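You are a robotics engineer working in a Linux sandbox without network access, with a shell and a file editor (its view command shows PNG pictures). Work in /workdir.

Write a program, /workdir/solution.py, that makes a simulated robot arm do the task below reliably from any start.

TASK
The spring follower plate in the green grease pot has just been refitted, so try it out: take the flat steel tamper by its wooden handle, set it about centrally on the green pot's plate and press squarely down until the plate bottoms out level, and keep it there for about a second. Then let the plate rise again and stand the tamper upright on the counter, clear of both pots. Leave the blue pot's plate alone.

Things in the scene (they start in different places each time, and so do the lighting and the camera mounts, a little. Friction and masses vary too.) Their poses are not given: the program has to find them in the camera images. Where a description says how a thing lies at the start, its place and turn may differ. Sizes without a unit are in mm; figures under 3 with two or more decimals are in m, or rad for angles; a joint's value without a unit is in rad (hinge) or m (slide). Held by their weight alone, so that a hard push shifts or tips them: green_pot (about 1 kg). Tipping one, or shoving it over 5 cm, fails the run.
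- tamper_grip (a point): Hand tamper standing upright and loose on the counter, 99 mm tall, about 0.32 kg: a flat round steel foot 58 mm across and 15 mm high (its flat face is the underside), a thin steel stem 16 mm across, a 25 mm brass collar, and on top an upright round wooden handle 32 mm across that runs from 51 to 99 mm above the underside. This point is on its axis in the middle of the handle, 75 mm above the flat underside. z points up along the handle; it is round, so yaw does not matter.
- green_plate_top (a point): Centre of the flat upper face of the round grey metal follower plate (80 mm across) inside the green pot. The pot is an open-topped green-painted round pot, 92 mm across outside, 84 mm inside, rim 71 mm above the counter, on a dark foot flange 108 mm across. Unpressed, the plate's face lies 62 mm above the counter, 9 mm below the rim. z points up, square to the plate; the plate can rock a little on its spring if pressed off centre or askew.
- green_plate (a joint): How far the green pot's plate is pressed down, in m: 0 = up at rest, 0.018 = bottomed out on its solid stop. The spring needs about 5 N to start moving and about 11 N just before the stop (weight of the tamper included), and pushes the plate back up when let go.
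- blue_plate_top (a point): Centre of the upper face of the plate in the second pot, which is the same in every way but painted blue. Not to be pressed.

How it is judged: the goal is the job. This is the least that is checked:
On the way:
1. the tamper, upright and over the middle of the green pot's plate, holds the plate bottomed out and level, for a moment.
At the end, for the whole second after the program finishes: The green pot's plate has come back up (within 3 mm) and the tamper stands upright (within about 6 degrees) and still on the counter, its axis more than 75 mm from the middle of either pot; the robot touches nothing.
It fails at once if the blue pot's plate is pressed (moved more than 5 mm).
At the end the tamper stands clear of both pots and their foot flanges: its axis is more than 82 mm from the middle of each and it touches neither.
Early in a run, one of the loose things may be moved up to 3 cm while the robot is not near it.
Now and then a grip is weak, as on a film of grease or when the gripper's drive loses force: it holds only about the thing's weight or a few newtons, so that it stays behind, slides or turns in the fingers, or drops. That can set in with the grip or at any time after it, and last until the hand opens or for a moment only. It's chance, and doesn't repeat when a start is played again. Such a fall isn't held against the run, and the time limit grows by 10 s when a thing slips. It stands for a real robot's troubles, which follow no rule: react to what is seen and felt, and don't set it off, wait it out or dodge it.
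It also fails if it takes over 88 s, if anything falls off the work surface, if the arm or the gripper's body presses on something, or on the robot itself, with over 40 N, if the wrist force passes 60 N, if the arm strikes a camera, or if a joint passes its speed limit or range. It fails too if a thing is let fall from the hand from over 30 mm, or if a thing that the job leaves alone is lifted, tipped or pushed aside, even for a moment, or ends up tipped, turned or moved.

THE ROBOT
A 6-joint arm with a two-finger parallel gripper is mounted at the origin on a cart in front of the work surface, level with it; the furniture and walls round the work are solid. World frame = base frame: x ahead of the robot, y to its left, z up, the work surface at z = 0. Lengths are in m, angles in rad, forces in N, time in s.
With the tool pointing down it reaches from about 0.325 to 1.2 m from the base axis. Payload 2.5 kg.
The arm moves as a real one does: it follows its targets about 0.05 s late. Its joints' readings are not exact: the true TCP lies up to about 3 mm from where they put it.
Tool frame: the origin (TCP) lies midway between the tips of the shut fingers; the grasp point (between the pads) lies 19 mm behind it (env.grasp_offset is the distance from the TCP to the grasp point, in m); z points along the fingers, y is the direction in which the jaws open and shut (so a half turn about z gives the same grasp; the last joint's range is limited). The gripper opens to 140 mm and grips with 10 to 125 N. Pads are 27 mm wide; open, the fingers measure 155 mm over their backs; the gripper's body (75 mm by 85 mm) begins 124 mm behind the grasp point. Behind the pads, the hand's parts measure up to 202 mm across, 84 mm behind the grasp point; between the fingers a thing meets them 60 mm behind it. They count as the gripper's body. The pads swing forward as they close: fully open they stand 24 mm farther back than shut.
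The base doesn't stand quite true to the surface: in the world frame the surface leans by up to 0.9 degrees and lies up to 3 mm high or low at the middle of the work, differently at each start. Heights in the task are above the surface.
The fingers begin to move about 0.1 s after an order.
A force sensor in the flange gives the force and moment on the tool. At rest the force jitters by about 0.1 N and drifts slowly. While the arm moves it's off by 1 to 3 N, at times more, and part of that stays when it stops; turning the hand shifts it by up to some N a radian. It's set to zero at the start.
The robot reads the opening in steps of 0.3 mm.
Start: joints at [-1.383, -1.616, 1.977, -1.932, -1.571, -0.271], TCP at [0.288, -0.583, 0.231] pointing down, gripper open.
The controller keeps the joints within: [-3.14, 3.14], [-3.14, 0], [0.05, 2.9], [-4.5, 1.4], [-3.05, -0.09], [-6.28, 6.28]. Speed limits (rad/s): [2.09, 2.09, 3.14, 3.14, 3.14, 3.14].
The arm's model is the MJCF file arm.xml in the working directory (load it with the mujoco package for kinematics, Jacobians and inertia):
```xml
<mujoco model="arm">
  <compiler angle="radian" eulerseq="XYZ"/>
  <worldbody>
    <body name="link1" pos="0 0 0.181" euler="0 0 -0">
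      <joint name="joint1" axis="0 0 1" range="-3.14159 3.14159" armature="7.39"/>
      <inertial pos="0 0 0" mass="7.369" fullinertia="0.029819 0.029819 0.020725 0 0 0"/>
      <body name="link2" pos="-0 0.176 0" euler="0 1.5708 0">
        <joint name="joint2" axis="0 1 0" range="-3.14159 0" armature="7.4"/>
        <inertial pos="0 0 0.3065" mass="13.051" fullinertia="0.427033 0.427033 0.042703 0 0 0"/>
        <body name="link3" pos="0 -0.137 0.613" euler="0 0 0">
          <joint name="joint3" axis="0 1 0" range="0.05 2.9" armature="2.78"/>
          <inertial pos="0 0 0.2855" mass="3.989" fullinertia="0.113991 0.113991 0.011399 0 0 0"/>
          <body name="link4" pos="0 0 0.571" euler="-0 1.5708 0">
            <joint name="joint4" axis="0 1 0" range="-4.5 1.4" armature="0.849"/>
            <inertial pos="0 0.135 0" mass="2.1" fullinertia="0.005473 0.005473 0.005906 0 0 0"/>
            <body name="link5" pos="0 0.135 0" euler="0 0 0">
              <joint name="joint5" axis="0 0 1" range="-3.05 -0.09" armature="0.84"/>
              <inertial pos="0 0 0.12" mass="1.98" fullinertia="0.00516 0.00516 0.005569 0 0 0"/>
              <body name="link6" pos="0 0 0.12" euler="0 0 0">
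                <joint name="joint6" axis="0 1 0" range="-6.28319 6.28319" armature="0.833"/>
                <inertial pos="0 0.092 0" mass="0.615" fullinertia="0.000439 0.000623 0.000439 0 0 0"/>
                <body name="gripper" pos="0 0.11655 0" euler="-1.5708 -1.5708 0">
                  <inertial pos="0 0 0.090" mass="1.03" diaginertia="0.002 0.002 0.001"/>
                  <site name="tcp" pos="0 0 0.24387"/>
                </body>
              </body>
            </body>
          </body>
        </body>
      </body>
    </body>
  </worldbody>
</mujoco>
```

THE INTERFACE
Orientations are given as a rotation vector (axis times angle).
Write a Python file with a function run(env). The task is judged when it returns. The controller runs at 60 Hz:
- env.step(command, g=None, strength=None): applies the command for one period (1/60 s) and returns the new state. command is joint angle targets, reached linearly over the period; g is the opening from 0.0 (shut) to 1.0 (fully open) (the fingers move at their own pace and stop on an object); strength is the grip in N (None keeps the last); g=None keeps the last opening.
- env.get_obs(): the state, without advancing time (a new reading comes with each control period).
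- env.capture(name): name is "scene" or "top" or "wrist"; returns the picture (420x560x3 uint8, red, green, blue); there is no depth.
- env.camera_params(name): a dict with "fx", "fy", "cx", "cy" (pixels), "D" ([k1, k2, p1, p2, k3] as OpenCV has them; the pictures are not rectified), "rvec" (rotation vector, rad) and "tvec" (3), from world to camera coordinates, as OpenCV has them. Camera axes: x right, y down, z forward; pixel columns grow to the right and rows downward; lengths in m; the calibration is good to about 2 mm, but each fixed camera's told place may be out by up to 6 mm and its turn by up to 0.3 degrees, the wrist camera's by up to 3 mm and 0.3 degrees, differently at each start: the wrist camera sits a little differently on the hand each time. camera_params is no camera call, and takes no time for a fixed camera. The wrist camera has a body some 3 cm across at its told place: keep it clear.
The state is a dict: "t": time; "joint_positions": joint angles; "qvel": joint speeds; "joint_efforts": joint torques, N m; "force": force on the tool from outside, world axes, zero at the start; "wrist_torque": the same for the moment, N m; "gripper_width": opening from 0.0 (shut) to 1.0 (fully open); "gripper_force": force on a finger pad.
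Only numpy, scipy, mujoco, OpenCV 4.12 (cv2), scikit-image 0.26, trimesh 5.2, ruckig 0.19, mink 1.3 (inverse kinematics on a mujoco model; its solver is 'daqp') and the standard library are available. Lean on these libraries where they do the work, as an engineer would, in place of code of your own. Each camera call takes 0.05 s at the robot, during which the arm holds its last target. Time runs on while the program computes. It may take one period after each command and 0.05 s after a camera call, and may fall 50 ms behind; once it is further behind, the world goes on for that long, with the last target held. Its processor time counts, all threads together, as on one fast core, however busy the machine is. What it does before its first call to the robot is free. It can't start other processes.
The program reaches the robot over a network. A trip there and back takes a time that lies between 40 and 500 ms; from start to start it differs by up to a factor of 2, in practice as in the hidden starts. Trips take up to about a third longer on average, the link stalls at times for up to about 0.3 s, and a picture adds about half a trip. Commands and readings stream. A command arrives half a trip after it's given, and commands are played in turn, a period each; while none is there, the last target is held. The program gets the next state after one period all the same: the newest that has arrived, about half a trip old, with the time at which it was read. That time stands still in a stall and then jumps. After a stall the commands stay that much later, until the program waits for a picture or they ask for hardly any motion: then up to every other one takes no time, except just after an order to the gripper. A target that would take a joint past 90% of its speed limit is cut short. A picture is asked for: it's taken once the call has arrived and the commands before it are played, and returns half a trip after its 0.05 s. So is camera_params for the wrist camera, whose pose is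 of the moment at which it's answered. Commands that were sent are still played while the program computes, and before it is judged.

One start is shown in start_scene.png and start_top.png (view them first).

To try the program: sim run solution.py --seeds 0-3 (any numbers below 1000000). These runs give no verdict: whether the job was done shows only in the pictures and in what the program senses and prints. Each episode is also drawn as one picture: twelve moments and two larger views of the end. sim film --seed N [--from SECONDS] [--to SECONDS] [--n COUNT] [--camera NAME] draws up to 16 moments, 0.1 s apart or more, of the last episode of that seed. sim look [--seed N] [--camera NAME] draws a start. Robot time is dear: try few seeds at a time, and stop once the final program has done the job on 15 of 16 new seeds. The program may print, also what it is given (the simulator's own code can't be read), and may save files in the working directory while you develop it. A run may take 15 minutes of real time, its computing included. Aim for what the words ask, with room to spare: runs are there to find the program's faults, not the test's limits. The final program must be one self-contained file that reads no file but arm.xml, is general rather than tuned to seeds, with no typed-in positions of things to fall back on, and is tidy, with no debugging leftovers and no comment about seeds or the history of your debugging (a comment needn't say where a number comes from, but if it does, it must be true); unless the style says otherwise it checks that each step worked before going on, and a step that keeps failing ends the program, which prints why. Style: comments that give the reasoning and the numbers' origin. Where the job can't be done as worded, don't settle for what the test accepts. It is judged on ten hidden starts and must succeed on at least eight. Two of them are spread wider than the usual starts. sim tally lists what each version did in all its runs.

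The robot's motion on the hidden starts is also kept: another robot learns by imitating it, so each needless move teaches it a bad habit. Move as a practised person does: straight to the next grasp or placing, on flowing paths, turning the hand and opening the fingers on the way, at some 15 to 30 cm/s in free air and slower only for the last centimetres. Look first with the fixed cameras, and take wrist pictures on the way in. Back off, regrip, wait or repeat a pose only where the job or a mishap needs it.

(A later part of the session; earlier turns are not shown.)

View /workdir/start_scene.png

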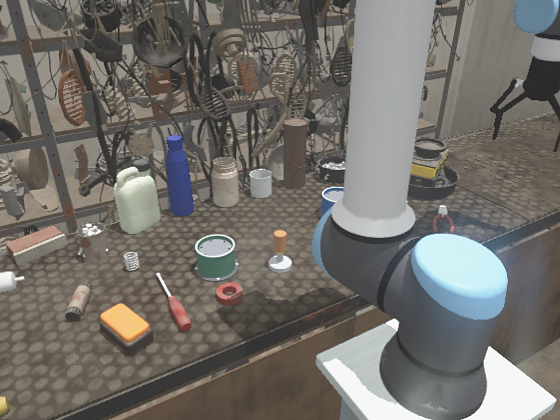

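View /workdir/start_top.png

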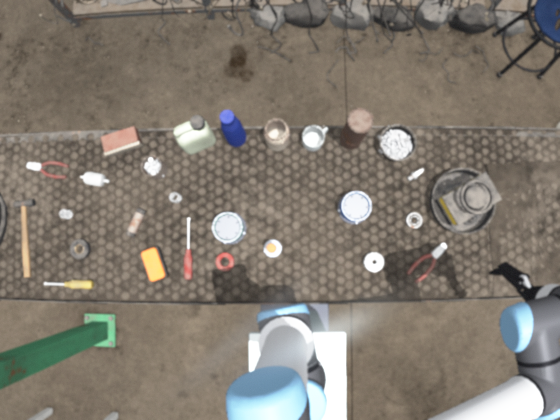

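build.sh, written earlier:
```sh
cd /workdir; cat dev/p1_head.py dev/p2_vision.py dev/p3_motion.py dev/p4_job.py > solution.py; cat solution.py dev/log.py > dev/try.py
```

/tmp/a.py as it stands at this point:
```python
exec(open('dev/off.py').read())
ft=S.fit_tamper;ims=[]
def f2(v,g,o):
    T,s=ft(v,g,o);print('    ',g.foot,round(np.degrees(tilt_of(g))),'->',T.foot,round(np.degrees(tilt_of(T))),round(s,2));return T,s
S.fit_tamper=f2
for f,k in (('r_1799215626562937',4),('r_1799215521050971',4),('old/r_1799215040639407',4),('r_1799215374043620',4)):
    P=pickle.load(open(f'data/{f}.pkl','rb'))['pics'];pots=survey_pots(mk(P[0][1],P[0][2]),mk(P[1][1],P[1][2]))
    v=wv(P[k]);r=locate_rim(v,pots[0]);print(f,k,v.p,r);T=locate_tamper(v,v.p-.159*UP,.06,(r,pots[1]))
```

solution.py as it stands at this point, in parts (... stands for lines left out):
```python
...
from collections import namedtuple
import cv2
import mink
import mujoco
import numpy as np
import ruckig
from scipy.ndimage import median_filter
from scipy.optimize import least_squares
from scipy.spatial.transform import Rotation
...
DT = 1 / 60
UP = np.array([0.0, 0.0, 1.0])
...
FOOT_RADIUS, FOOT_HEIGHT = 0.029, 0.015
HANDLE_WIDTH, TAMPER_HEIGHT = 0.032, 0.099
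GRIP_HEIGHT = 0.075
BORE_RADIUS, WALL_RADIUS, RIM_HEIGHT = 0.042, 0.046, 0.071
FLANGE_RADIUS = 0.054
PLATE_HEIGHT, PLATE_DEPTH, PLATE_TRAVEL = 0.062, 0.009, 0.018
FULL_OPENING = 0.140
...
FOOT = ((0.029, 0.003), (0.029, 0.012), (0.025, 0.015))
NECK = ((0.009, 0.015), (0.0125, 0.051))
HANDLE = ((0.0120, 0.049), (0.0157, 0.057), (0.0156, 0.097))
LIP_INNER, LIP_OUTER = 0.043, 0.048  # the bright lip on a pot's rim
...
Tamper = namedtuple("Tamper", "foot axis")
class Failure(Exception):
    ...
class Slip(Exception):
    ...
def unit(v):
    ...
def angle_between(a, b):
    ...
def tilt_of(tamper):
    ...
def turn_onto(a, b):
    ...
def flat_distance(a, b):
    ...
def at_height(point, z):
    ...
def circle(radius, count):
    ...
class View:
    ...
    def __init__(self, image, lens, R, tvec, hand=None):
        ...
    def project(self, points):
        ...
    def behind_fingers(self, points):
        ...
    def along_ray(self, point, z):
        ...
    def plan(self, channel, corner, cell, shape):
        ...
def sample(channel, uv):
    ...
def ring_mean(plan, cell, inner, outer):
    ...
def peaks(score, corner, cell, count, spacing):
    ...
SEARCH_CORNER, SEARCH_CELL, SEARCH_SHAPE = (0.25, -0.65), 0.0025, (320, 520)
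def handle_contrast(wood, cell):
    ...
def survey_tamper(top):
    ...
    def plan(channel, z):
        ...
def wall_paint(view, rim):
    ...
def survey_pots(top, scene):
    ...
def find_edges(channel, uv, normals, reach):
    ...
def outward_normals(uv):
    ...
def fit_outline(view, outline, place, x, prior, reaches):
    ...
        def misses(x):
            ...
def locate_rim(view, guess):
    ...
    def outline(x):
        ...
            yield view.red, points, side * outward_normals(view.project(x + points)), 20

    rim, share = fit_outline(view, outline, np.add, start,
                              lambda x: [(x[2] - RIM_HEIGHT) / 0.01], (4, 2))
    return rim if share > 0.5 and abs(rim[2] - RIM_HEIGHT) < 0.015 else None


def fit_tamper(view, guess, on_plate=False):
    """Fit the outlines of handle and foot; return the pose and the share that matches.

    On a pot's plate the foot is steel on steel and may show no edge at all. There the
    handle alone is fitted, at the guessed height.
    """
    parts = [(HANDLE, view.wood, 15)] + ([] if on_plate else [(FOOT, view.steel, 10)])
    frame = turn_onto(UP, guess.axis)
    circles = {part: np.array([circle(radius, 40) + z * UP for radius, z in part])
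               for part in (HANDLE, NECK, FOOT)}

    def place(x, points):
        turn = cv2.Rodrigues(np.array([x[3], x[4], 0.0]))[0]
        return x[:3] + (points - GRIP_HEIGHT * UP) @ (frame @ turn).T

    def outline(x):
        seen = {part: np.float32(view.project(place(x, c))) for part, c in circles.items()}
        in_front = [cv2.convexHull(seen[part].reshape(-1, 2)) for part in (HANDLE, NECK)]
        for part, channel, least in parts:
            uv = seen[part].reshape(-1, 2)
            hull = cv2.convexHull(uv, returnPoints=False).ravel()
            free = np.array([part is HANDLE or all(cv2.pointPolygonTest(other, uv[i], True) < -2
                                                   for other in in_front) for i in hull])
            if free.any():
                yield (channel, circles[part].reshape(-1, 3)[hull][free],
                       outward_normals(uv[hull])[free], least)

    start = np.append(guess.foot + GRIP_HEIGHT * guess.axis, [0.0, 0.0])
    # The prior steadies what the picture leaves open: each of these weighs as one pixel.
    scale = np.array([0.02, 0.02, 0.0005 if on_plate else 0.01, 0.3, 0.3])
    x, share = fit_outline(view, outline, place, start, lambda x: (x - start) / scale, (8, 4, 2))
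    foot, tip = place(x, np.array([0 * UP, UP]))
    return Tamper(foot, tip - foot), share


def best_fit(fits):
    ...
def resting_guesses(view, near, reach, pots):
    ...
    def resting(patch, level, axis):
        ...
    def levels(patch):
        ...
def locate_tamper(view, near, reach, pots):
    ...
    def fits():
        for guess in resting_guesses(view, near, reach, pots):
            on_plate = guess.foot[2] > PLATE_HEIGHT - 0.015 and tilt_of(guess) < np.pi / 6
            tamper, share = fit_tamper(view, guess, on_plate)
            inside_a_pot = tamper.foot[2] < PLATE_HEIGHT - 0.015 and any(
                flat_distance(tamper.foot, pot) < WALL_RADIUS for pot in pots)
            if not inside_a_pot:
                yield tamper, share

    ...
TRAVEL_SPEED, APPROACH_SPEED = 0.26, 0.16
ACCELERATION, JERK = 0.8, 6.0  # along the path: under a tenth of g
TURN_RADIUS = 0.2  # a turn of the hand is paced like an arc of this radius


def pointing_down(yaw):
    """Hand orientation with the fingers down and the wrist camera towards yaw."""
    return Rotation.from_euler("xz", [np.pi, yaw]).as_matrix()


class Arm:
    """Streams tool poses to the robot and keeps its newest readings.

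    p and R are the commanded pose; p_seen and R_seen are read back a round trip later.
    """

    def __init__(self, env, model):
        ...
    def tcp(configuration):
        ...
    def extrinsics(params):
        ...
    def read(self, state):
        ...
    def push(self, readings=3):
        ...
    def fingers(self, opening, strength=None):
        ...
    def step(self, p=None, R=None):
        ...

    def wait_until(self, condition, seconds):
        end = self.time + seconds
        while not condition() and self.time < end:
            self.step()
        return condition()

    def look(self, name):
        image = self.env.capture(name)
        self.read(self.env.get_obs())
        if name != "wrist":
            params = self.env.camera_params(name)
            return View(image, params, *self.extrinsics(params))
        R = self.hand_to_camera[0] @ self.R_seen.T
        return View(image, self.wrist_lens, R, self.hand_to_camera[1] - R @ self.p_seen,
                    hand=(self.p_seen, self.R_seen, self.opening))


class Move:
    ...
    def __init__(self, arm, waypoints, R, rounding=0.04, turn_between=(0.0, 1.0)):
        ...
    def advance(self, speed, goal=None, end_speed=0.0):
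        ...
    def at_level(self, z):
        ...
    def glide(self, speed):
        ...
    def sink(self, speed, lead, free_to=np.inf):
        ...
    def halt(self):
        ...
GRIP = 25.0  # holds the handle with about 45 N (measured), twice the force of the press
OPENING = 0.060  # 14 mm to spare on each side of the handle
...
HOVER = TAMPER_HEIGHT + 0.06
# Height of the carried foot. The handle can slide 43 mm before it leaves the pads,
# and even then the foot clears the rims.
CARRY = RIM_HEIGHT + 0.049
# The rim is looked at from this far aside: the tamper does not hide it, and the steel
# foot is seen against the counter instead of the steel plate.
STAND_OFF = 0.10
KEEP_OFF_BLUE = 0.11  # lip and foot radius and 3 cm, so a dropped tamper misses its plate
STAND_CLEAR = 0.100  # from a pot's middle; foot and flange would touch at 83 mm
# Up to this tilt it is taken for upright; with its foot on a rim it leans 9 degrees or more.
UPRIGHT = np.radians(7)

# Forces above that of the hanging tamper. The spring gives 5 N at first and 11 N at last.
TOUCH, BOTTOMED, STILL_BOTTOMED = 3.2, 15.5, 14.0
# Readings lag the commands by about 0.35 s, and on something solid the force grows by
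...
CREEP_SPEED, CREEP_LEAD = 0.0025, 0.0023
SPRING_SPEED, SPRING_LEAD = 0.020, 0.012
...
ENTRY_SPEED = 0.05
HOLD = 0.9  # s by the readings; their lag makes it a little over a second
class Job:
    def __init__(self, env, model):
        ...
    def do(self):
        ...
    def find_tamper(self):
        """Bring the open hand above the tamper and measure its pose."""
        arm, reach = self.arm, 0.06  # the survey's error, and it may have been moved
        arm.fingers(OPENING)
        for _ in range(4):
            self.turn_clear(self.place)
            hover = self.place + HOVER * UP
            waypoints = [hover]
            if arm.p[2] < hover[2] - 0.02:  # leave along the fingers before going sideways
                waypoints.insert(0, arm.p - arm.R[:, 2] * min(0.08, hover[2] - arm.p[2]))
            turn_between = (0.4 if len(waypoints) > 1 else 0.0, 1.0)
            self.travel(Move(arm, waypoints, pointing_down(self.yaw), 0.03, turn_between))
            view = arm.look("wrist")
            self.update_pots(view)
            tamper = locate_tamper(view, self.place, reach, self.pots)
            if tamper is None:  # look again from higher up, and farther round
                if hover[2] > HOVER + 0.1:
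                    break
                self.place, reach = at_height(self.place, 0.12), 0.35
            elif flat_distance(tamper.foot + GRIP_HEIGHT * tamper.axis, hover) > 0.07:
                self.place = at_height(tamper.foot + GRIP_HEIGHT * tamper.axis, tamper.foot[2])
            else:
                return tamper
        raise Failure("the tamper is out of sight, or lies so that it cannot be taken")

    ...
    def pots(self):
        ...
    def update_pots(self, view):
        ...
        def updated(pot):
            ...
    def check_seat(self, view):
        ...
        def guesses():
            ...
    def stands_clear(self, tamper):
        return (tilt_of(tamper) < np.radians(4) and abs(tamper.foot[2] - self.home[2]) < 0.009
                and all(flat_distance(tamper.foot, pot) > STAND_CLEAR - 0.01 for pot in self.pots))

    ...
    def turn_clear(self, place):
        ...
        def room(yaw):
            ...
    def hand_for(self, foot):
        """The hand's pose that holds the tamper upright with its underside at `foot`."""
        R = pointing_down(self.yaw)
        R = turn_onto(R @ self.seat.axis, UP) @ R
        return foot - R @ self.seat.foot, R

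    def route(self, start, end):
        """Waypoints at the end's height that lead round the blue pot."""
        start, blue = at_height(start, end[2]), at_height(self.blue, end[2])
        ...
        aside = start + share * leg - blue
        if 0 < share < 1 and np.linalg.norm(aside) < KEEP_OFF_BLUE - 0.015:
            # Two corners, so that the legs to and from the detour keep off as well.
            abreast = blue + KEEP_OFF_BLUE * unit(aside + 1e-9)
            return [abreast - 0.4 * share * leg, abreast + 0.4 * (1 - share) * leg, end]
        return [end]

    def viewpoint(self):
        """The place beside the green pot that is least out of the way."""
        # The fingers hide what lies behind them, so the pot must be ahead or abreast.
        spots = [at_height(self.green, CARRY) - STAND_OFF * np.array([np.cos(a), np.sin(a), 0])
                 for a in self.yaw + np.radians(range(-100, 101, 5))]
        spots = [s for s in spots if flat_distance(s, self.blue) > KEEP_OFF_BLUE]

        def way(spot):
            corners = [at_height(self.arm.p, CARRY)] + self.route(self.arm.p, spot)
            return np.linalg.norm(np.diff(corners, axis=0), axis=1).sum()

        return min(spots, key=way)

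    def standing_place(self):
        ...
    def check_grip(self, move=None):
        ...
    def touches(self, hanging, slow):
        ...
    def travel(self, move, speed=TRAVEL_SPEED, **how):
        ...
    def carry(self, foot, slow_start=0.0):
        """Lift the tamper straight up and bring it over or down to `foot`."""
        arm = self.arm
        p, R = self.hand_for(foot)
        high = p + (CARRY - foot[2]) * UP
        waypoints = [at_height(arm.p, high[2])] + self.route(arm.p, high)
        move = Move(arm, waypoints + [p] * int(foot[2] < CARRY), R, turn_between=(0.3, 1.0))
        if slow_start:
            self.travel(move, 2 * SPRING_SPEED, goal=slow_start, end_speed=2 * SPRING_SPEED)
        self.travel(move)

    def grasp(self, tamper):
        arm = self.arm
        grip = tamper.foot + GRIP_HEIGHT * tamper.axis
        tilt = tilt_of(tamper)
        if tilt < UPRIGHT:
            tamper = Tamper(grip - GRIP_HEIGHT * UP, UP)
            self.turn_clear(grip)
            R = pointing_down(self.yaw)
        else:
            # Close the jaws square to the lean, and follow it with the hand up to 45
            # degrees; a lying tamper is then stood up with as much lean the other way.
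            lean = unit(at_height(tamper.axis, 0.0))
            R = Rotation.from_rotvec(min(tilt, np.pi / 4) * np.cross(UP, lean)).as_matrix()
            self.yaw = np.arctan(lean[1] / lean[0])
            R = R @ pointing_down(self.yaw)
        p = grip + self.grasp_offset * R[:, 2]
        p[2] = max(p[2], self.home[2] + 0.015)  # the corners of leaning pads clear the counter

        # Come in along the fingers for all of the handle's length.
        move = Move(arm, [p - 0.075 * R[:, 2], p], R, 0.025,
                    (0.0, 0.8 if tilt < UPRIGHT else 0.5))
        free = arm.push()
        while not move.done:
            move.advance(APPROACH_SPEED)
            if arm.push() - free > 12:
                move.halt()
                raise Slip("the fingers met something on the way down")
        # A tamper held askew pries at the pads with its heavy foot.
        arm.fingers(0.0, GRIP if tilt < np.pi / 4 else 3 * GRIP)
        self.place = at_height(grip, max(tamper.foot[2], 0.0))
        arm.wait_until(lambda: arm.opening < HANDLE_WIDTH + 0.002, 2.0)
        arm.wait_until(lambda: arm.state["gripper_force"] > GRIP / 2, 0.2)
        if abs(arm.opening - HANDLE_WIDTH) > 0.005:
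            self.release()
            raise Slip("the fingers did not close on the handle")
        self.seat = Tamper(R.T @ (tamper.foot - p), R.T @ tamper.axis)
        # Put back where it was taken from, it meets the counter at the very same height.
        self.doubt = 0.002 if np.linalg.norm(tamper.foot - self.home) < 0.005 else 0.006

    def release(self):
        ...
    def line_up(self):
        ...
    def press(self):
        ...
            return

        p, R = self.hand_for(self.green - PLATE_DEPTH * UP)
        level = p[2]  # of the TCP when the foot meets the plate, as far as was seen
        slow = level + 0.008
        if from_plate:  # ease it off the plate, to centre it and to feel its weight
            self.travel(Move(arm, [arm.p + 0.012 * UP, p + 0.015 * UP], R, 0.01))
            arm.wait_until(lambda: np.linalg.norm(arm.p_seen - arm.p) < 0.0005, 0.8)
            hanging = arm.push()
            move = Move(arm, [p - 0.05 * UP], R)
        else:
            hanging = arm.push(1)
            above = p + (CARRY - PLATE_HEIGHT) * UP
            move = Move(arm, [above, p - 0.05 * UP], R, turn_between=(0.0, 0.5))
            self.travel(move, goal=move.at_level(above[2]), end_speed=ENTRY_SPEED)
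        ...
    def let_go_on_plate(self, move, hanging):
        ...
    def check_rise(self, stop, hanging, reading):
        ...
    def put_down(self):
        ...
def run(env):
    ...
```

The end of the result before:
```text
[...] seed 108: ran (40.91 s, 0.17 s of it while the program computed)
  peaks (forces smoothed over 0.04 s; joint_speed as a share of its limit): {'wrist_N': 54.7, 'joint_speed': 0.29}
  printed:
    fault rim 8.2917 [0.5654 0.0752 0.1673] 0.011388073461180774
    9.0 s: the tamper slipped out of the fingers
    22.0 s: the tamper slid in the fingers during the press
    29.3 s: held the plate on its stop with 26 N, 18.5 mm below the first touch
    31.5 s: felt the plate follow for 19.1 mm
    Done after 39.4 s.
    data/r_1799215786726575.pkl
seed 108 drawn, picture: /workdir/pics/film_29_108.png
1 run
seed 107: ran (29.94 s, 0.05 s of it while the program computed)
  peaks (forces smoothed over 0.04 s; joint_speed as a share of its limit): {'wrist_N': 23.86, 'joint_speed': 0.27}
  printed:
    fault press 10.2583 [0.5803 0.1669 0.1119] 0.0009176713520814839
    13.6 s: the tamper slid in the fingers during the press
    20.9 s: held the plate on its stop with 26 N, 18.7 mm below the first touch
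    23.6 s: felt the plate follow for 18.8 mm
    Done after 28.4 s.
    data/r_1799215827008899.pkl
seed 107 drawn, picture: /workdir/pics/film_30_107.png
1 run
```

```bash
cd /workdir; python dev/plot.py data/r_1799215786726575.pkl
```

View /tmp/plot.png

View /tmp/pics.png

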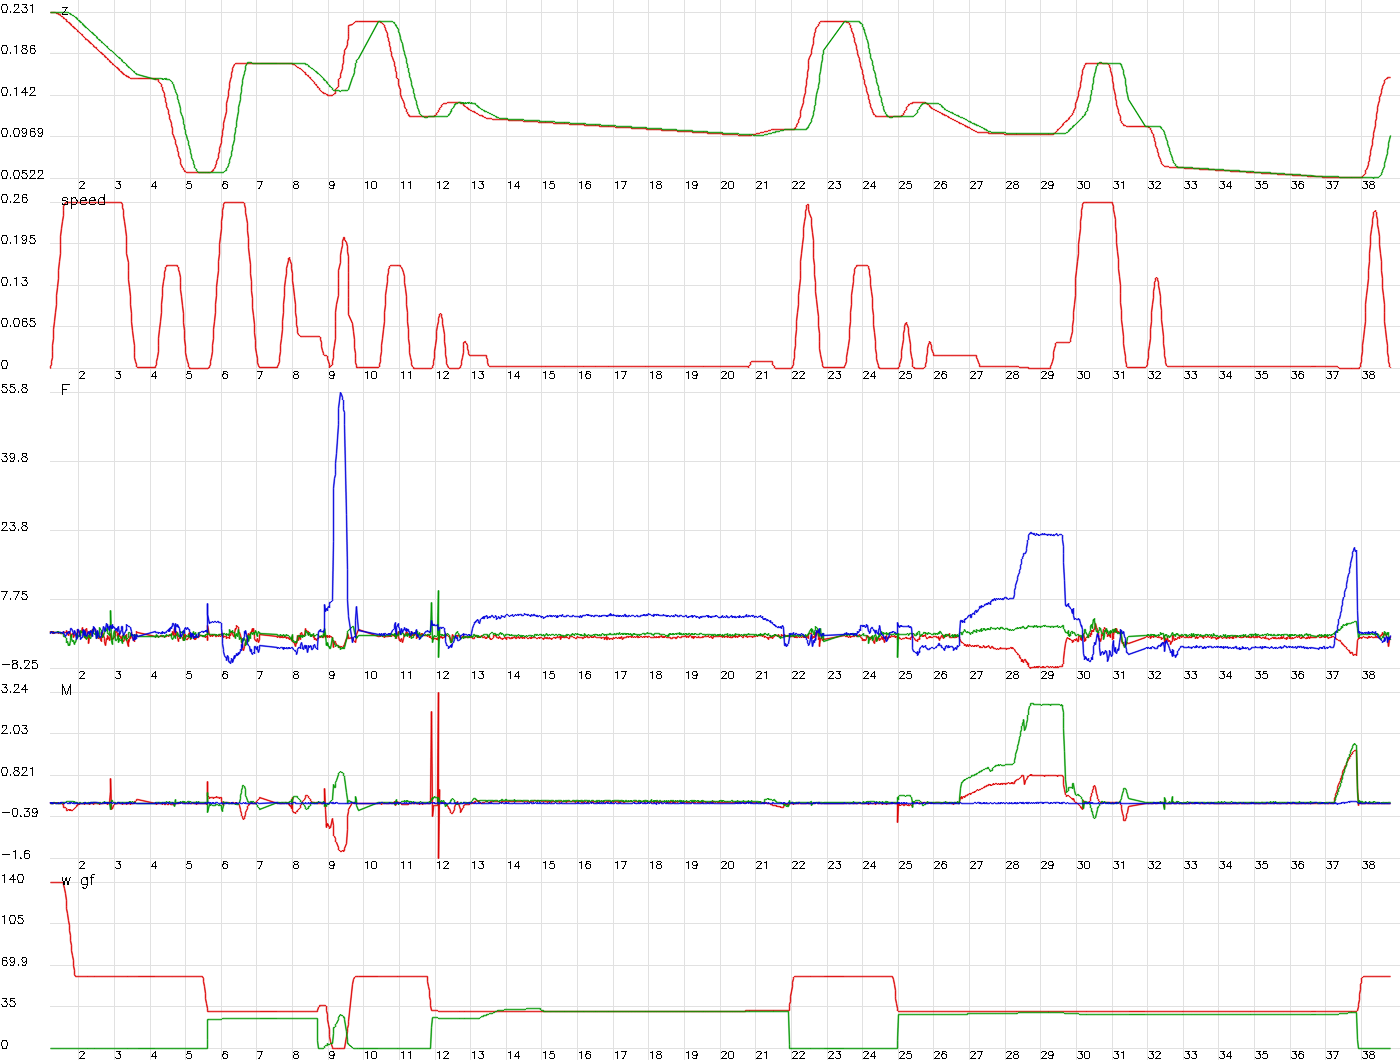

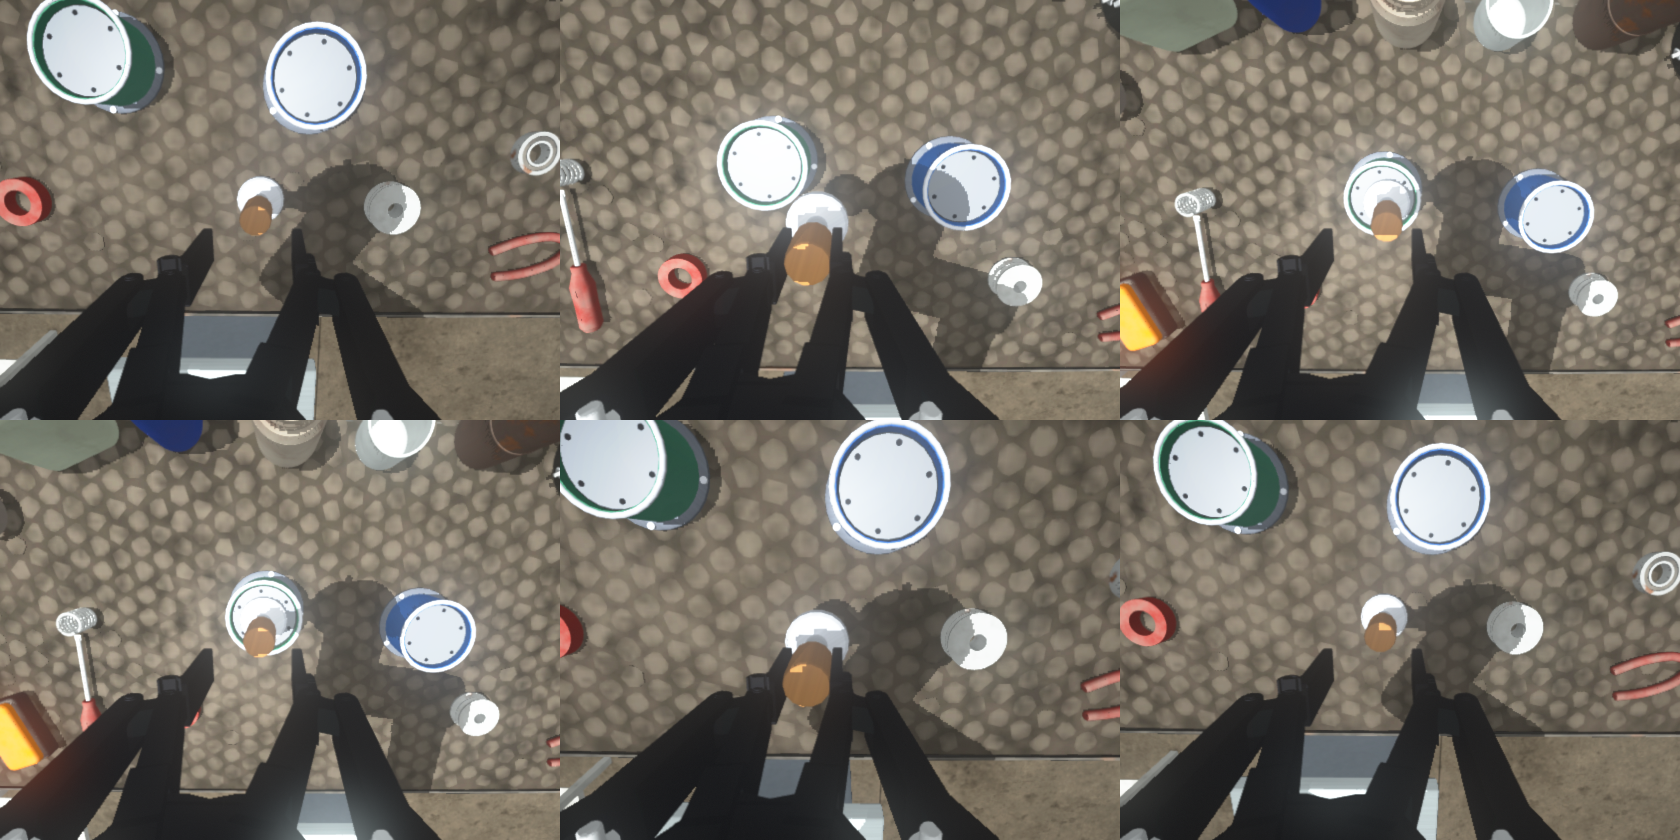

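```bash
cd /workdir; python - <<'E'
s=open('dev/p2_vision.py').read()
a=s.index("def fit_tamper");b=s.index("    frame = turn_onto")
s=s[:a]+'''def fit_tamper(view, guess, height_known=False, with_foot=True):
    """Fit the outlines of handle and foot; return the pose and the share that matches."""
    parts = [(HANDLE, view.wood, 15), (FOOT, view.steel, 10)][:2 if with_foot else 1]
'''+s[b:]
s=s.replace("0.0005 if on_plate else 0.01","0.0005 if height_known else 0.01")
s=s.replace('''            on_plate = guess.foot[2] > PLATE_HEIGHT - 0.015 and tilt_of(guess) < np.pi / 6
            tamper, share = fit_tamper(view, guess, on_plate)
''','''            # On a plate the foot is steel on steel and may show no edge at all. There, and
            # when it lies, the picture tells the height less well than what it rests on.
            lying = tilt_of(guess) > np.pi / 3
            on_plate = guess.foot[2] > PLATE_HEIGHT - 0.015 and not lying
            tamper, share = fit_tamper(view, guess, lying or on_plate, with_foot=not on_plate)
''')
open('dev/p2_vision.py','w').write(s)

s=open('dev/p3_motion.py').read()
s=s.replace('''        R = self.hand_to_camera[0] @''','''        self.catch_up()
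        R = self.hand_to_camera[0] @''')
s=s.replace('''    def look(self''','''    def catch_up(self):
        """Wait, if need be, for readings that show the arm at its target."""
        self.wait_until(lambda: np.linalg.norm(self.p_seen - self.p) < 0.001, 0.8)

    def look(self''')
s=s.replace('''class Arm:''','''def route(start, end, centre, radius):
    """Waypoints to `end` that go round a circle on the counter, if it is in the way."""
    leg = at_height(end - start, 0.0)
    share = (centre - start) @ leg / (leg @ leg + 1e-12)
    aside = at_height(start + share * leg - centre, 0.0)
    if not 0 < share < 1 or np.linalg.norm(aside) > radius - 0.015:
        return [end]
    # Two corners, so that the legs to and from the detour keep off as well.
    shift = radius * unit(aside + 1e-9) - aside
    return [start + s * (end - start) + shift for s in (0.6 * share, 0.4 + 0.6 * share)] + [end]


class Arm:''')
open('dev/p3_motion.py','w').write(s)

s=open('dev/p4_job.py').read()
a=s.index("    def route");b=s.index("    def viewpoint")
s=s[:a]+'''    def round_blue(self, end):
        """Waypoints at the end's height that keep the tamper away from the blue plate."""
        return route(at_height(self.arm.p, end[2]), end, self.blue, KEEP_OFF_BLUE)

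'''+s[b:]
s=s.replace("self.route(self.arm.p, spot)","self.round_blue(spot)").replace("self.route(arm.p, high)","self.round_blue(high)")
s=s.replace("        spots = [s for s in spots if flat_distance(s, self.blue) > KEEP_OFF_BLUE]\n","        spots = [s for s in spots if flat_distance(s, self.blue) > KEEP_OFF_BLUE\n                 and flat_distance(s, BASE) > INNER_REACH]\n")
s=s.replace('''            waypoints = [hover]
            if arm.p[2] < hover[2] - 0.02:  # leave along the fingers before going sideways
                waypoints.insert(0, arm.p - arm.R[:, 2] * min(0.08, hover[2] - arm.p[2]))
            turn_between = (0.4 if len(waypoints) > 1 else 0.0, 1.0)
            self.travel(Move(arm, waypoints, pointing_down(self.yaw), 0.03, turn_between))
''','''            R = pointing_down(self.yaw)
            if arm.p[2] < hover[2] - 0.02:  # leave along the fingers before going sideways
                clear = arm.p - arm.R[:, 2] * min(0.08, hover[2] - arm.p[2])
                self.travel(Move(arm, [clear, hover], R, 0.03, (0.4, 1.0)))
            else:
                self.travel(Move(arm, route(arm.p, hover, BASE, INNER_REACH), R, 0.15))
''')
s=s.replace("            arm.wait_until(lambda: np.linalg.norm(arm.p_seen - arm.p) < 0.0005, 0.8)\n            hanging = arm.push()","            arm.catch_up()\n            hanging = arm.push()")
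s=s.replace("STAND_CLEAR = 0.100  # from a pot's middle; foot and flange would touch at 83 mm","STAND_CLEAR = 0.097  # from a pot's middle; foot and flange would touch at 83 mm\nBASE, INNER_REACH = np.zeros(3), 0.36  # the arm's 0.325 and a margin")
s=s.replace("STAND_CLEAR - 0.01 for","STAND_CLEAR - 0.008 for")
open('dev/p4_job.py','w').write(s)
E
sh dev/build.sh; cat > /tmp/a.py <<'E'
exec(open('dev/off.py').read())
for f,k in (('r_1799215626562937',4),('r_1799215521050971',4),('old/r_1799215158603233',4),('r_1799215374043620',4)):
    P=pickle.load(open(f'data/{f}.pkl','rb'))['pics'];pots=survey_pots(mk(P[0][1],P[0][2]),mk(P[1][1],P[1][2]))
    v=wv(P[k]);r=locate_rim(v,pots[0]);print(f,locate_tamper(v,v.p-.159*UP,.06,(r,pots[1])))
e=[]
for f in glob.glob('data/r_*'):
    d=pickle.load(open(f,'rb'));T=np.array([l[2]['t'] for l in d['log']])
    for p in d['pics']:
        if p[0]=='wrist':
            i=np.where(T<p[3]['t'])[0][-1];e.append(np.linalg.norm(fk(d['log'][i][0])-fk(p[3]['joint_positions'])))
print(np.sort(e)[[len(e)//2,-20,-10,-5,-2,-1]]*1e3)
E
python /tmp/a.py; awk 'length>100{print FILENAME":"FNR}' solution.py; python -m pyflakes solution.py 2>&1|head; cat solution.py | sed -n '1,/^class Job/p'
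```

```text
r_1799215626562937 Tamper(foot=array([0.5724, 0.1536, 0.0588]), axis=array([ 0.0203, -0.0816,  0.9965]))
r_1799215521050971 Tamper(foot=array([0.5135, 0.1784, 0.0618]), axis=array([0.0064, 0.005 , 1.    ]))
old/r_1799215158603233 Tamper(foot=array([ 0.603 , -0.1874,  0.0458]), axis=array([-0.4363,  0.8718, -0.2227]))
r_1799215374043620 Tamper(foot=array([ 0.6034, -0.1886,  0.0454]), axis=array([-0.4147,  0.8835, -0.2179]))
[0.07   0.4589 0.4852 0.5101 1.5901 1.7494]
solution.py:362
"""Try out the green pot's follower plate with the tamper, then stand the tamper back.

The fixed cameras tell roughly where things are and which pot is green. A wrist picture
on the way in to each grasp or placing gives the exact place and shows how the tamper
sits in the fingers. The press and the set-down are ended by the wrist force. If the
tamper slips, it is stood down or found again, and the job goes on from there.

Lengths are in m, angles in rad, forces in N.
"""
from collections import namedtuple

import cv2
import mink
import mujoco
import numpy as np
import ruckig
from scipy.ndimage import median_filter
from scipy.optimize import least_squares
from scipy.spatial.transform import Rotation

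cv2.setNumThreads(1)  # the time of all threads counts against the control period

DT = 1 / 60
UP = np.array([0.0, 0.0, 1.0])

# Sizes from the task.
FOOT_RADIUS, FOOT_HEIGHT = 0.029, 0.015
HANDLE_WIDTH, TAMPER_HEIGHT = 0.032, 0.099
GRIP_HEIGHT = 0.075
BORE_RADIUS, WALL_RADIUS, RIM_HEIGHT = 0.042, 0.046, 0.071
FLANGE_RADIUS = 0.054
PLATE_HEIGHT, PLATE_DEPTH, PLATE_TRAVEL = 0.062, 0.009, 0.018
FULL_OPENING = 0.140

# Outlines as the wrist camera sees them, measured in its pictures. The tamper's parts
# are stacks of circles (radius, height): the foot is chamfered, the handle tapers below.
FOOT = ((0.029, 0.003), (0.029, 0.012), (0.025, 0.015))
NECK = ((0.009, 0.015), (0.0125, 0.051))
HANDLE = ((0.0120, 0.049), (0.0157, 0.057), (0.0156, 0.097))
LIP_INNER, LIP_OUTER = 0.043, 0.048  # the bright lip on a pot's rim

# The tamper's pose: the centre of its underside and the unit vector up its handle.
Tamper = namedtuple("Tamper", "foot axis")


class Failure(Exception):
    """The job cannot go on."""


class Slip(Exception):
    """The tamper is not in the fingers as it should be."""


def unit(v):
    return v / np.linalg.norm(v)


def angle_between(a, b):
    return np.arccos(np.clip(a @ b, -1.0, 1.0))


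def tilt_of(tamper):
    return angle_between(tamper.axis, UP)


def turn_onto(a, b):
    """The smallest rotation that takes direction a to direction b."""
    return Rotation.align_vectors([b], [a])[0].as_matrix()


def flat_distance(a, b):
    return np.linalg.norm(a[:2] - b[:2])


def at_height(point, z):
    return np.array([point[0], point[1], z])


def circle(radius, count):
    a = np.linspace(0, 2 * np.pi, count, endpoint=False)
    return radius * np.column_stack([np.cos(a), np.sin(a), np.zeros(count)])


# ---------------------------------------------------------------------------- vision

class View:
    """One picture with its camera, split into the channels that show each part.

    R and tvec carry world points into the camera's frame. For the wrist camera, `hand`
    is the tool's position, orientation and opening.
    """

    def __init__(self, image, lens, R, tvec, hand=None):
        self.hand = hand
        self.K = np.array([[lens["fx"], 0, lens["cx"]], [0, lens["fy"], lens["cy"]], [0, 0, 1]])
        self.D = np.asarray(lens["D"], float)
        self.R, self.rvec, self.tvec = R, cv2.Rodrigues(R)[0], tvec
        self.centre = -R.T @ tvec
        r, g, b = cv2.split(image.astype(np.float32))
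        self.red, self.green, self.blue = r, g, b
        # Bare metal is bright in every channel; the counter is brown and darker.
        self.metal = np.minimum(r, b)
        # Steel is a colder grey than the counter, also where it lies in shade.
        self.steel = 255 * (b - r) / (b + r + 20)
        # Orange wood has far more green than blue, unlike metal, counter and red things.
        self.wood = np.minimum(g, r) - b

    def project(self, points):
        uv = cv2.projectPoints(points.reshape(-1, 3), self.rvec, self.tvec, self.K, self.D)[0]
        return uv.reshape(points.shape[:-1] + (2,))

    def behind_fingers(self, points):
        """Which points the fingers hide, taken as slabs of the pads' width and a margin."""
        p, R, opening = self.hand
        steps = np.linspace(0.01, 0.7, 40)[:, None, None]
        x, y, z = np.moveaxis((points + steps * (self.centre - points) - p) @ R, -1, 0)
        outside_pad = np.abs(y) - opening / 2
        thickness = 0.010 + 0.6 * np.maximum(-z - 0.04, 0)  # the links spread above the pads
        return np.any((np.abs(x) < 0.017) & (z < 0.004)
                      & (outside_pad > -0.003) & (outside_pad < thickness), axis=0)

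    def along_ray(self, point, z):
        """The point at height z that is seen in the same direction as `point`."""
        ray = point - self.centre
        return self.centre + ray * (z - self.centre[2]) / ray[2]

    def plan(self, channel, corner, cell, shape):
        """A channel redrawn on the level plane through corner: rows are x, columns y."""
        to_ray = np.column_stack([cell * self.R[:, 1], cell * self.R[:, 0],
                                  self.R @ corner + self.tvec])
        maps = cv2.initUndistortRectifyMap(self.K, self.D, np.linalg.inv(to_ray), np.eye(3),
                                           shape[::-1], cv2.CV_32FC1)
        return cv2.remap(channel, *maps, cv2.INTER_LINEAR)


def sample(channel, uv):
    """Values of a channel at a 2-D array of pixels; NaN outside the picture."""
    return cv2.remap(channel, uv.astype(np.float32), None, cv2.INTER_LINEAR,
                     borderValue=np.nan)


def ring_mean(plan, cell, inner, outer):
    """At each cell of a plan, the mean over a ring round it."""
    n = int(np.ceil(outer / cell))
    r = cell * np.hypot(*np.mgrid[-n:n + 1, -n:n + 1])
    kernel = ((r >= inner) & (r <= outer)).astype(np.float32)
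    return cv2.filter2D(plan, -1, kernel / kernel.sum())


def peaks(score, corner, cell, count, spacing):
    """The highest separate peaks of a plan, as (score, point)."""
    score, found = score.copy(), []
    for _ in range(count):
        _, best, _, (col, row) = cv2.minMaxLoc(score)
        found.append((best, corner + cell * np.array([row, col, 0])))
        cv2.circle(score, (col, row), int(spacing / cell), float(score.min()), -1)
    return found


# The top picture is searched over the arm's reach in front of it, at about pixel size.
SEARCH_CORNER, SEARCH_CELL, SEARCH_SHAPE = (0.25, -0.65), 0.0025, (320, 520)


def handle_contrast(wood, cell):
    """How much a plan of the wood channel looks like the handle's end at each cell."""
    return ring_mean(wood, cell, 0, 0.013) - ring_mean(wood, cell, 0.019, 0.026)


def survey_tamper(top):
    """Where the upright tamper stands: an orange disc over a wider metal one."""
    def plan(channel, z):
        return top.plan(channel, at_height(SEARCH_CORNER, z), SEARCH_CELL, SEARCH_SHAPE)

    handle = handle_contrast(plan(top.wood, TAMPER_HEIGHT), SEARCH_CELL)
    metal = plan(top.metal, FOOT_HEIGHT)
    foot = ring_mean(metal, SEARCH_CELL, 0.018, 0.027) - ring_mean(metal, SEARCH_CELL, 0.033, 0.042)
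    contrast = np.sqrt(np.maximum(handle, 0) * np.maximum(foot, 0))
    (best, place), = peaks(contrast, at_height(SEARCH_CORNER, 0), SEARCH_CELL, 1, 0.05)
    if best < 15:  # grey levels
        raise Failure("the tamper is not to be seen from above")
    return place


def wall_paint(view, rim):
    """How strongly a pot's wall, inside and out, shows green and blue, in grey levels."""
    inside = [circle(BORE_RADIUS, 48) - d * UP for d in (0.002, 0.004, 0.006, 0.008)]
    outside = [circle(WALL_RADIUS, 48) - d * UP for d in (0.020, 0.040)]
    uv = view.project(rim + np.array(inside + outside))
    r, g, b = (np.nan_to_num(sample(c, uv)) for c in (view.red, view.green, view.blue))
    # Much of the wall is hidden, hence the upper percentile. Bare steel is a little blue.
    return np.percentile(g - np.maximum(r, b), 85), np.percentile(b - g - 20, 85)


def survey_pots(top, scene):
    """The centres of the green and the blue pot's rims."""
    corner = at_height(SEARCH_CORNER, RIM_HEIGHT)
    metal = top.plan(top.metal, corner, SEARCH_CELL, SEARCH_SHAPE)
    disc = (np.minimum(ring_mean(metal, SEARCH_CELL, 0, 0.034),
                       ring_mean(metal, SEARCH_CELL, 0.038, LIP_OUTER))
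            - ring_mean(metal, SEARCH_CELL, 0.049, 0.058))
    # Other things are bright discs too, but only a pot has a tinted ring round its plate.
    # The scene camera shows the paint far better, unless the arm is in its way.
    candidates = []
    for contrast, rim in peaks(disc, corner, SEARCH_CELL, 5, 0.08):
        uv = top.project(rim + np.array([circle(r, 48) for r in (0.038, 0.040, 0.042, 0.044)]))
        r, g, b = (np.nan_to_num(sample(c, uv).mean()) for c in (top.red, top.green, top.blue))
        green, blue = np.clip(wall_paint(scene, rim), 0, (20, 60)) / (20, 60)
        likeness = min(contrast, 60) / 3 + (g - r) + 0.3 * (b - g) + 4 * max(green, blue)
        candidates.append((likeness, (g - b) + 6 * (green - blue), rim))
    pots = sorted(candidates, key=lambda c: c[0])[-2:]
    blue, green = sorted(pots, key=lambda c: c[1])
    return green[2], blue[2]


def find_edges(channel, uv, normals, reach):
    """Look along each normal for the step from bright to dark; return places and steps."""
    offsets = np.arange(-reach - 1, reach + 1.25, 0.5)
    profile = sample(channel, uv[:, None] + offsets[:, None] * normals[:, None])
    drop = np.nan_to_num(profile[:, :-4] - profile[:, 4:])  # over 2 px, an edge's blur
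    offsets = offsets[2:-2]
    best = np.argmax(drop * np.exp(-0.5 * (offsets / reach) ** 2), axis=1)
    near = np.abs(offsets - offsets[best, None]) <= 1.5
    step = drop[np.arange(len(uv)), best]
    weight = near * np.maximum(drop - 0.5 * step[:, None], 1e-6)
    return uv + normals * (weight @ offsets / weight.sum(1))[:, None], step


def outward_normals(uv):
    """Unit normals of a closed convex outline in a picture."""
    tangent = np.roll(uv, -1, 0) - np.roll(uv, 1, 0)
    normals = tangent[:, ::-1] * [1, -1] / (np.linalg.norm(tangent, axis=1)[:, None] + 1e-9)
    return normals * np.sign(np.sum(normals * (uv - uv.mean(0)), axis=1))[:, None]


def fit_outline(view, outline, place, x, prior, reaches):
    """Fit the pose x of a model to the edges in a picture, searching ever less far (px).

    outline(x) lists (channel, model points, normals, least step), place(x, points) carries
    model points into the world and prior(x) gives further residuals.
    Returns x and the share of the outline that lies on an edge.
    """
    for reach in reaches:
        groups, counts = [], []
        for channel, points, normals, least in outline(x):
            edges, step = find_edges(channel, view.project(place(x, points)), normals, reach)
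            in_view = ~view.behind_fingers(place(x, points))
            groups.append((points, normals, edges, in_view & (step > least)))
            # What the fingers hide is not held against the fit, up to half of the outline.
            counts.append(max(in_view.sum(), len(points) / 2))

        def misses(x):
            return [np.sum((view.project(place(x, points)) - edges) * normals, axis=1) * seen
                    for points, normals, edges, seen in groups]

        # Least squares, reweighted so that stray edges count for little.
        for _ in range(2):
            weights = 1 / np.hypot(1, np.concatenate(misses(x)) / (reach / 5))
            x = least_squares(lambda x: np.append(weights * np.concatenate(misses(x)), prior(x)),
                              x, method="lm", xtol=1e-3, ftol=1e-2).x
    return x, np.mean([np.sum(group[3] & (np.abs(miss) < 1.0)) / count
                       for group, miss, count in zip(groups, misses(x), counts)])


def locate_rim(view, guess):
    """The centre of a pot's rim in a wrist picture, or None if too little of it shows."""
    # The search covers the survey's error (about 15 mm) and a pot that was moved (30 mm).
    cell, half, search = 0.001, 110, 55
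    corner = guess - cell * np.array([half, half, 0])
    # The lip is bright between paint on both sides; the logarithm evens out shadows.
    red = np.log(view.plan(view.red, corner, cell, (2 * half + 1,) * 2) + 20)
    ridge = (2 * ring_mean(red, cell, LIP_INNER + 0.001, LIP_OUTER - 0.001)
             - ring_mean(red, cell, LIP_INNER - 0.003, LIP_INNER - 0.001)
             - ring_mean(red, cell, LIP_OUTER + 0.001, LIP_OUTER + 0.003))
    skip = half - search
    (_, start), = peaks(ridge[skip:-skip, skip:-skip], corner + cell * np.array([skip, skip, 0]),
                        cell, 1, cell)

    def outline(x):
        for radius, side in ((LIP_OUTER, 1), (LIP_INNER, -1)):
            points = circle(radius, 72)
            yield view.red, points, side * outward_normals(view.project(x + points)), 20

    rim, share = fit_outline(view, outline, np.add, start,
                              lambda x: [(x[2] - RIM_HEIGHT) / 0.01], (4, 2))
    return rim if share > 0.5 and abs(rim[2] - RIM_HEIGHT) < 0.015 else None


def fit_tamper(view, guess, height_known=False, with_foot=True):
    """Fit the outlines of handle and foot; return the pose and the share that matches."""
    parts = [(HANDLE, view.wood, 15), (FOOT, view.steel, 10)][:2 if with_foot else 1]
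    frame = turn_onto(UP, guess.axis)
    circles = {part: np.array([circle(radius, 40) + z * UP for radius, z in part])
               for part in (HANDLE, NECK, FOOT)}

    def place(x, points):
        turn = cv2.Rodrigues(np.array([x[3], x[4], 0.0]))[0]
        return x[:3] + (points - GRIP_HEIGHT * UP) @ (frame @ turn).T

    def outline(x):
        seen = {part: np.float32(view.project(place(x, c))) for part, c in circles.items()}
        in_front = [cv2.convexHull(seen[part].reshape(-1, 2)) for part in (HANDLE, NECK)]
        for part, channel, least in parts:
            uv = seen[part].reshape(-1, 2)
            hull = cv2.convexHull(uv, returnPoints=False).ravel()
            free = np.array([part is HANDLE or all(cv2.pointPolygonTest(other, uv[i], True) < -2
                                                   for other in in_front) for i in hull])
            if free.any():
                yield (channel, circles[part].reshape(-1, 3)[hull][free],
                       outward_normals(uv[hull])[free], least)

    start = np.append(guess.foot + GRIP_HEIGHT * guess.axis, [0.0, 0.0])
    # The prior steadies what the picture leaves open: each of these weighs as one pixel.
    scale = np.array([0.02, 0.02, 0.0005 if height_known else 0.01, 0.3, 0.3])
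    x, share = fit_outline(view, outline, place, start, lambda x: (x - start) / scale, (8, 4, 2))
    foot, tip = place(x, np.array([0 * UP, UP]))
    return Tamper(foot, tip - foot), share


def best_fit(fits):
    """The first pose that matches well, else the best that matches passably, else None."""
    best, most = None, 0.55  # other orange things reach about 0.4
    for tamper, share in fits:
        if share > 0.75:
            return tamper
        if share > most:
            best, most = tamper, share
    return best


def resting_guesses(view, near, reach, pots):
    """Poses in which the tamper may rest round a point, the likeliest first."""
    # Seen from above, the handle's patch centres on the axis about this far up.
    middle = 0.088
    cell = 0.002
    half = int(reach / cell)
    corner = near + [-half * cell, -half * cell, middle]
    wood = view.plan(view.wood, corner, cell, (2 * half + 1,) * 2)
    patches = [p for _, p in peaks(handle_contrast(wood, cell), corner, cell, 2, 0.04)]

    def resting(patch, level, axis):
        along = GRIP_HEIGHT + (middle - GRIP_HEIGHT) * axis[2]
        height = level + FOOT_RADIUS * np.hypot(*axis[:2]) + along * axis[2]
        return Tamper(view.along_ray(patch, height) - along * axis, axis)

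    def levels(patch):
        plates = [pot[2] - PLATE_DEPTH for pot in pots if flat_distance(
            view.along_ray(patch, PLATE_HEIGHT + middle), pot) < FLANGE_RADIUS]
        return plates + [0.0]

    for patch in patches:
        for level in levels(patch):
            yield resting(patch, level, UP)

    # After a fall it may lean or lie in any direction: rank those poses by the colours
    # that they would cover.
    handle = np.vstack([circle(0.012, 6) + z * UP for z in (0.062, 0.075, 0.094)])
    foot = np.vstack([circle(FOOT_RADIUS - 0.004, 18) + 0.007 * UP, circle(0.004, 4) + 0.03 * UP])
    ranked = []
    for patch in patches:
        for level in levels(patch):
            for tilt in np.radians([12, 25, 50, 90, 99]):
                turns = Rotation.from_euler("yz", [(tilt, a) for a in np.radians(range(0, 360, 10))])
                poses = [resting(patch, level, axis) for axis in turns.apply(UP)]
                points = (np.vstack([handle, foot]) @ turns.as_matrix().transpose(0, 2, 1)
                          + np.array([pose.foot for pose in poses])[:, None])
                uv = view.project(points)
                on_handle, on_foot = np.split(uv, [len(handle)], axis=1)
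                # The fingers are as grey as steel, but dark.
                steel = (sample(view.steel, on_foot) > -12) & (sample(view.metal, on_foot) > 80)
                score = np.mean(sample(view.wood, on_handle) > 30, axis=1) + steel.mean(axis=1)
                ranked.append((score.max(), poses[score.argmax()]))
    for _, pose in sorted(ranked, key=lambda r: -r[0])[:6]:
        yield pose


def locate_tamper(view, near, reach, pots):
    """The pose of the tamper where it rests near a point in a wrist picture, or None."""
    def fits():
        for guess in resting_guesses(view, near, reach, pots):
            # On a plate the foot is steel on steel and may show no edge at all. There, and
            # when it lies, the picture tells the height less well than what it rests on.
            lying = tilt_of(guess) > np.pi / 3
            on_plate = guess.foot[2] > PLATE_HEIGHT - 0.015 and not lying
            tamper, share = fit_tamper(view, guess, lying or on_plate, with_foot=not on_plate)
            inside_a_pot = tamper.foot[2] < PLATE_HEIGHT - 0.015 and any(
                flat_distance(tamper.foot, pot) < WALL_RADIUS for pot in pots)
            if not inside_a_pot:
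                yield tamper, share

    return best_fit(fits())


# ---------------------------------------------------------------------------- motion

TRAVEL_SPEED, APPROACH_SPEED = 0.26, 0.16
ACCELERATION, JERK = 0.8, 6.0  # along the path: under a tenth of g
TURN_RADIUS = 0.2  # a turn of the hand is paced like an arc of this radius


def pointing_down(yaw):
    """Hand orientation with the fingers down and the wrist camera towards yaw."""
    return Rotation.from_euler("xz", [np.pi, yaw]).as_matrix()


def route(start, end, centre, radius):
    """Waypoints to `end` that go round a circle on the counter, if it is in the way."""
    leg = at_height(end - start, 0.0)
    share = (centre - start) @ leg / (leg @ leg + 1e-12)
    aside = at_height(start + share * leg - centre, 0.0)
    if not 0 < share < 1 or np.linalg.norm(aside) > radius - 0.015:
        return [end]
    # Two corners, so that the legs to and from the detour keep off as well.
    shift = radius * unit(aside + 1e-9) - aside
    return [start + s * (end - start) + shift for s in (0.6 * share, 0.4 + 0.6 * share)] + [end]


class Arm:
    """Streams tool poses to the robot and keeps its newest readings.

    p and R are the commanded pose; p_seen and R_seen are read back a round trip later.
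    """

    def __init__(self, env, model):
        self.env = env
        self.target = mink.Configuration(model)
        self.actual = mink.Configuration(model)
        self.task = mink.FrameTask("tcp", "site", position_cost=1.0, orientation_cost=1.0)
        self.order = ()
        self.felt = []  # (height of the TCP, upward force) for each reading
        self.read(env.get_obs())
        self.target.update(self.state["joint_positions"])
        self.p, self.R = self.tcp(self.target)
        # Asking for the wrist camera's pose costs a round trip, so its place on the hand
        # is taken once, at rest, and carried along by the kinematics.
        self.wrist_lens = env.camera_params("wrist")
        R, tvec = self.extrinsics(self.wrist_lens)
        self.hand_to_camera = R @ self.R, R @ self.p + tvec

    @staticmethod
    def tcp(configuration):
        pose = configuration.get_transform_frame_to_world("tcp", "site")
        return pose.translation(), pose.rotation().as_matrix()

    @staticmethod
    def extrinsics(params):
        return Rotation.from_rotvec(params["rvec"]).as_matrix(), np.asarray(params["tvec"])

    def read(self, state):
        self.state, self.time = state, state["t"]
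        self.actual.update(state["joint_positions"])
        self.p_seen, self.R_seen = self.tcp(self.actual)
        self.opening = state["gripper_width"] * FULL_OPENING
        self.felt.append((self.p_seen[2], state["force"][2]))

    def push(self, readings=3):
        """The upward force on the tool; the median drops single jolts."""
        return np.median([force for _, force in self.felt[-readings:]])

    def fingers(self, opening, strength=None):
        """Give the gripper an order; it goes out with the next period's command."""
        self.order = opening / FULL_OPENING, strength

    def step(self, p=None, R=None):
        """One control period; without a pose the arm stays where it is."""
        if p is not None:
            self.p, self.R = p, R
            self.task.set_target(mink.SE3.from_rotation_and_translation(mink.SO3.from_matrix(R), p))
            for _ in range(2):
                velocity = mink.solve_ik(self.target, [self.task], DT, "daqp", damping=1e-6)
                self.target.integrate_inplace(velocity, DT)
            if np.linalg.norm(self.tcp(self.target)[0] - p) > 0.002:
                raise Failure(f"the point {p.round(3)} is out of reach")
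        order, self.order = self.order, ()
        self.read(self.env.step(self.target.q, *order))

    def wait_until(self, condition, seconds):
        end = self.time + seconds
        while not condition() and self.time < end:
            self.step()
        return condition()

    def catch_up(self):
        """Wait, if need be, for readings that show the arm at its target."""
        self.wait_until(lambda: np.linalg.norm(self.p_seen - self.p) < 0.001, 0.8)

    def look(self, name):
        image = self.env.capture(name)
        self.read(self.env.get_obs())
        if name != "wrist":
            params = self.env.camera_params(name)
            return View(image, params, *self.extrinsics(params))
        self.catch_up()
        R = self.hand_to_camera[0] @ self.R_seen.T
        return View(image, self.wrist_lens, R, self.hand_to_camera[1] - R @ self.p_seen,
                    hand=(self.p_seen, self.R_seen, self.opening))


class Move:
    """Travel from the commanded pose through waypoints, with rounded corners.

    The hand turns to R on the way, between the given shares of the path. The caller
    advances it period by period, so that goal and speed can follow what is felt.
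    """

    def __init__(self, arm, waypoints, R, rounding=0.04, turn_between=(0.0, 1.0)):
        self.arm, self.R0, self.turn_between = arm, arm.R, turn_between
        self.turn = Rotation.from_matrix(R @ arm.R.T).as_rotvec()
        corners = [arm.p] + list(waypoints)
        points = [arm.p]
        u = np.linspace(0, 1, 200)[:, None]
        for i in range(1, len(corners) - 1):
            corner, ends = corners[i], []
            for j in (i - 1, i + 1):
                leg = corners[j] - corner
                most = 1.0 if j in (0, len(corners) - 1) else 0.5  # inner legs are shared
                ends.append(corner + leg * min(most, rounding / (np.linalg.norm(leg) + 1e-9)))
            points.extend((1 - u) ** 2 * ends[0] + 2 * u * (1 - u) * corner + u ** 2 * ends[1])
        self.points = np.array(points + [corners[-1]])
        along = np.append(0, np.cumsum(np.linalg.norm(np.diff(self.points, axis=0), axis=1)))
        swing = TURN_RADIUS * np.linalg.norm(self.turn) / np.diff(turn_between)[0]
        self.length = max(along[-1], swing, 1e-6)
        self.stretch = self.length / max(along[-1], 1e-9)
        self.along = along * self.stretch
        self.s, self.done = 0.0, False
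        self.planner = ruckig.Ruckig(1, DT)
        self.now, self.next = ruckig.InputParameter(1), ruckig.OutputParameter(1)
        self.now.max_acceleration, self.now.max_jerk = [ACCELERATION], [JERK]

    def advance(self, speed, goal=None, end_speed=0.0):
        """One period towards the place `goal` along the path (its end by default)."""
        self.now.target_position = [self.length if goal is None else min(goal, self.length)]
        self.now.target_velocity, self.now.max_velocity = [end_speed], [speed]
        self.done = self.planner.update(self.now, self.next) == ruckig.Result.Finished
        self.next.pass_to_input(self.now)
        self.s = self.next.new_position[0]
        p = np.array([np.interp(self.s, self.along, c) for c in self.points.T])
        u = np.interp(self.s / self.length, self.turn_between, (0, 1))
        turned = Rotation.from_rotvec(self.turn * u * u * (3 - 2 * u)).as_matrix()
        self.arm.step(p, turned @ self.R0)

    def at_level(self, z):
        """The place along the path where its final, vertical descent passes the height z."""
        return self.length - (z - self.points[-1, 2]) * self.stretch

    def glide(self, speed):
        """One period at a steady speed along the path, which may be zero."""
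        self.now.control_interface = ruckig.ControlInterface.Velocity
        self.advance(TRAVEL_SPEED, end_speed=speed)
        self.now.control_interface = ruckig.ControlInterface.Position

    def sink(self, speed, lead, free_to=np.inf):
        """One period downwards, at most `lead` ahead of the readings, which may stall.

        The way down to the height `free_to` is known to be free and does not count.
        """
        ahead = min(self.arm.p_seen[2], free_to) - self.arm.p[2]
        self.glide(speed * self.stretch if ahead < lead else 0.0)

    def halt(self):
        self.glide(0.0)
        while not self.done:
            self.glide(0.0)


# ---------------------------------------------------------------------------- the job

GRIP = 25.0  # holds the handle with about 45 N (measured), twice the force of the press
OPENING = 0.060  # 14 mm to spare on each side of the handle
# The fingertips stay well above the handle while the wrist camera looks at it.
HOVER = TAMPER_HEIGHT + 0.06
# Height of the carried foot. The handle can slide 43 mm before it leaves the pads,
# and even then the foot clears the rims.
CARRY = RIM_HEIGHT + 0.049
# The rim is looked at from this far aside: the tamper does not hide it, and the steel
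# foot is seen against the counter instead of the steel plate.
STAND_OFF = 0.10
KEEP_OFF_BLUE = 0.11  # lip and foot radius and 3 cm, so a dropped tamper misses its plate
STAND_CLEAR = 0.097  # from a pot's middle; foot and flange would touch at 83 mm
BASE, INNER_REACH = np.zeros(3), 0.36  # the arm's 0.325 and a margin
# Up to this tilt it is taken for upright; with its foot on a rim it leans 9 degrees or more.
UPRIGHT = np.radians(7)

# Forces above that of the hanging tamper. The spring gives 5 N at first and 11 N at last.
TOUCH, BOTTOMED, STILL_BOTTOMED = 3.2, 15.5, 14.0
# Readings lag the commands by about 0.35 s, and on something solid the force grows by
# about 20 N/mm (both measured). So solid things are met at a creep, the spring faster.
CREEP_SPEED, CREEP_LEAD = 0.0025, 0.0023
SPRING_SPEED, SPRING_LEAD = 0.020, 0.012
# A tamper dropped into the pot leaves 33 mm before the shut fingers would press it onto
# the stop. At this speed the drop is read in time.
ENTRY_SPEED = 0.05
HOLD = 0.9  # s by the readings; their lag makes it a little over a second


class Job:
```

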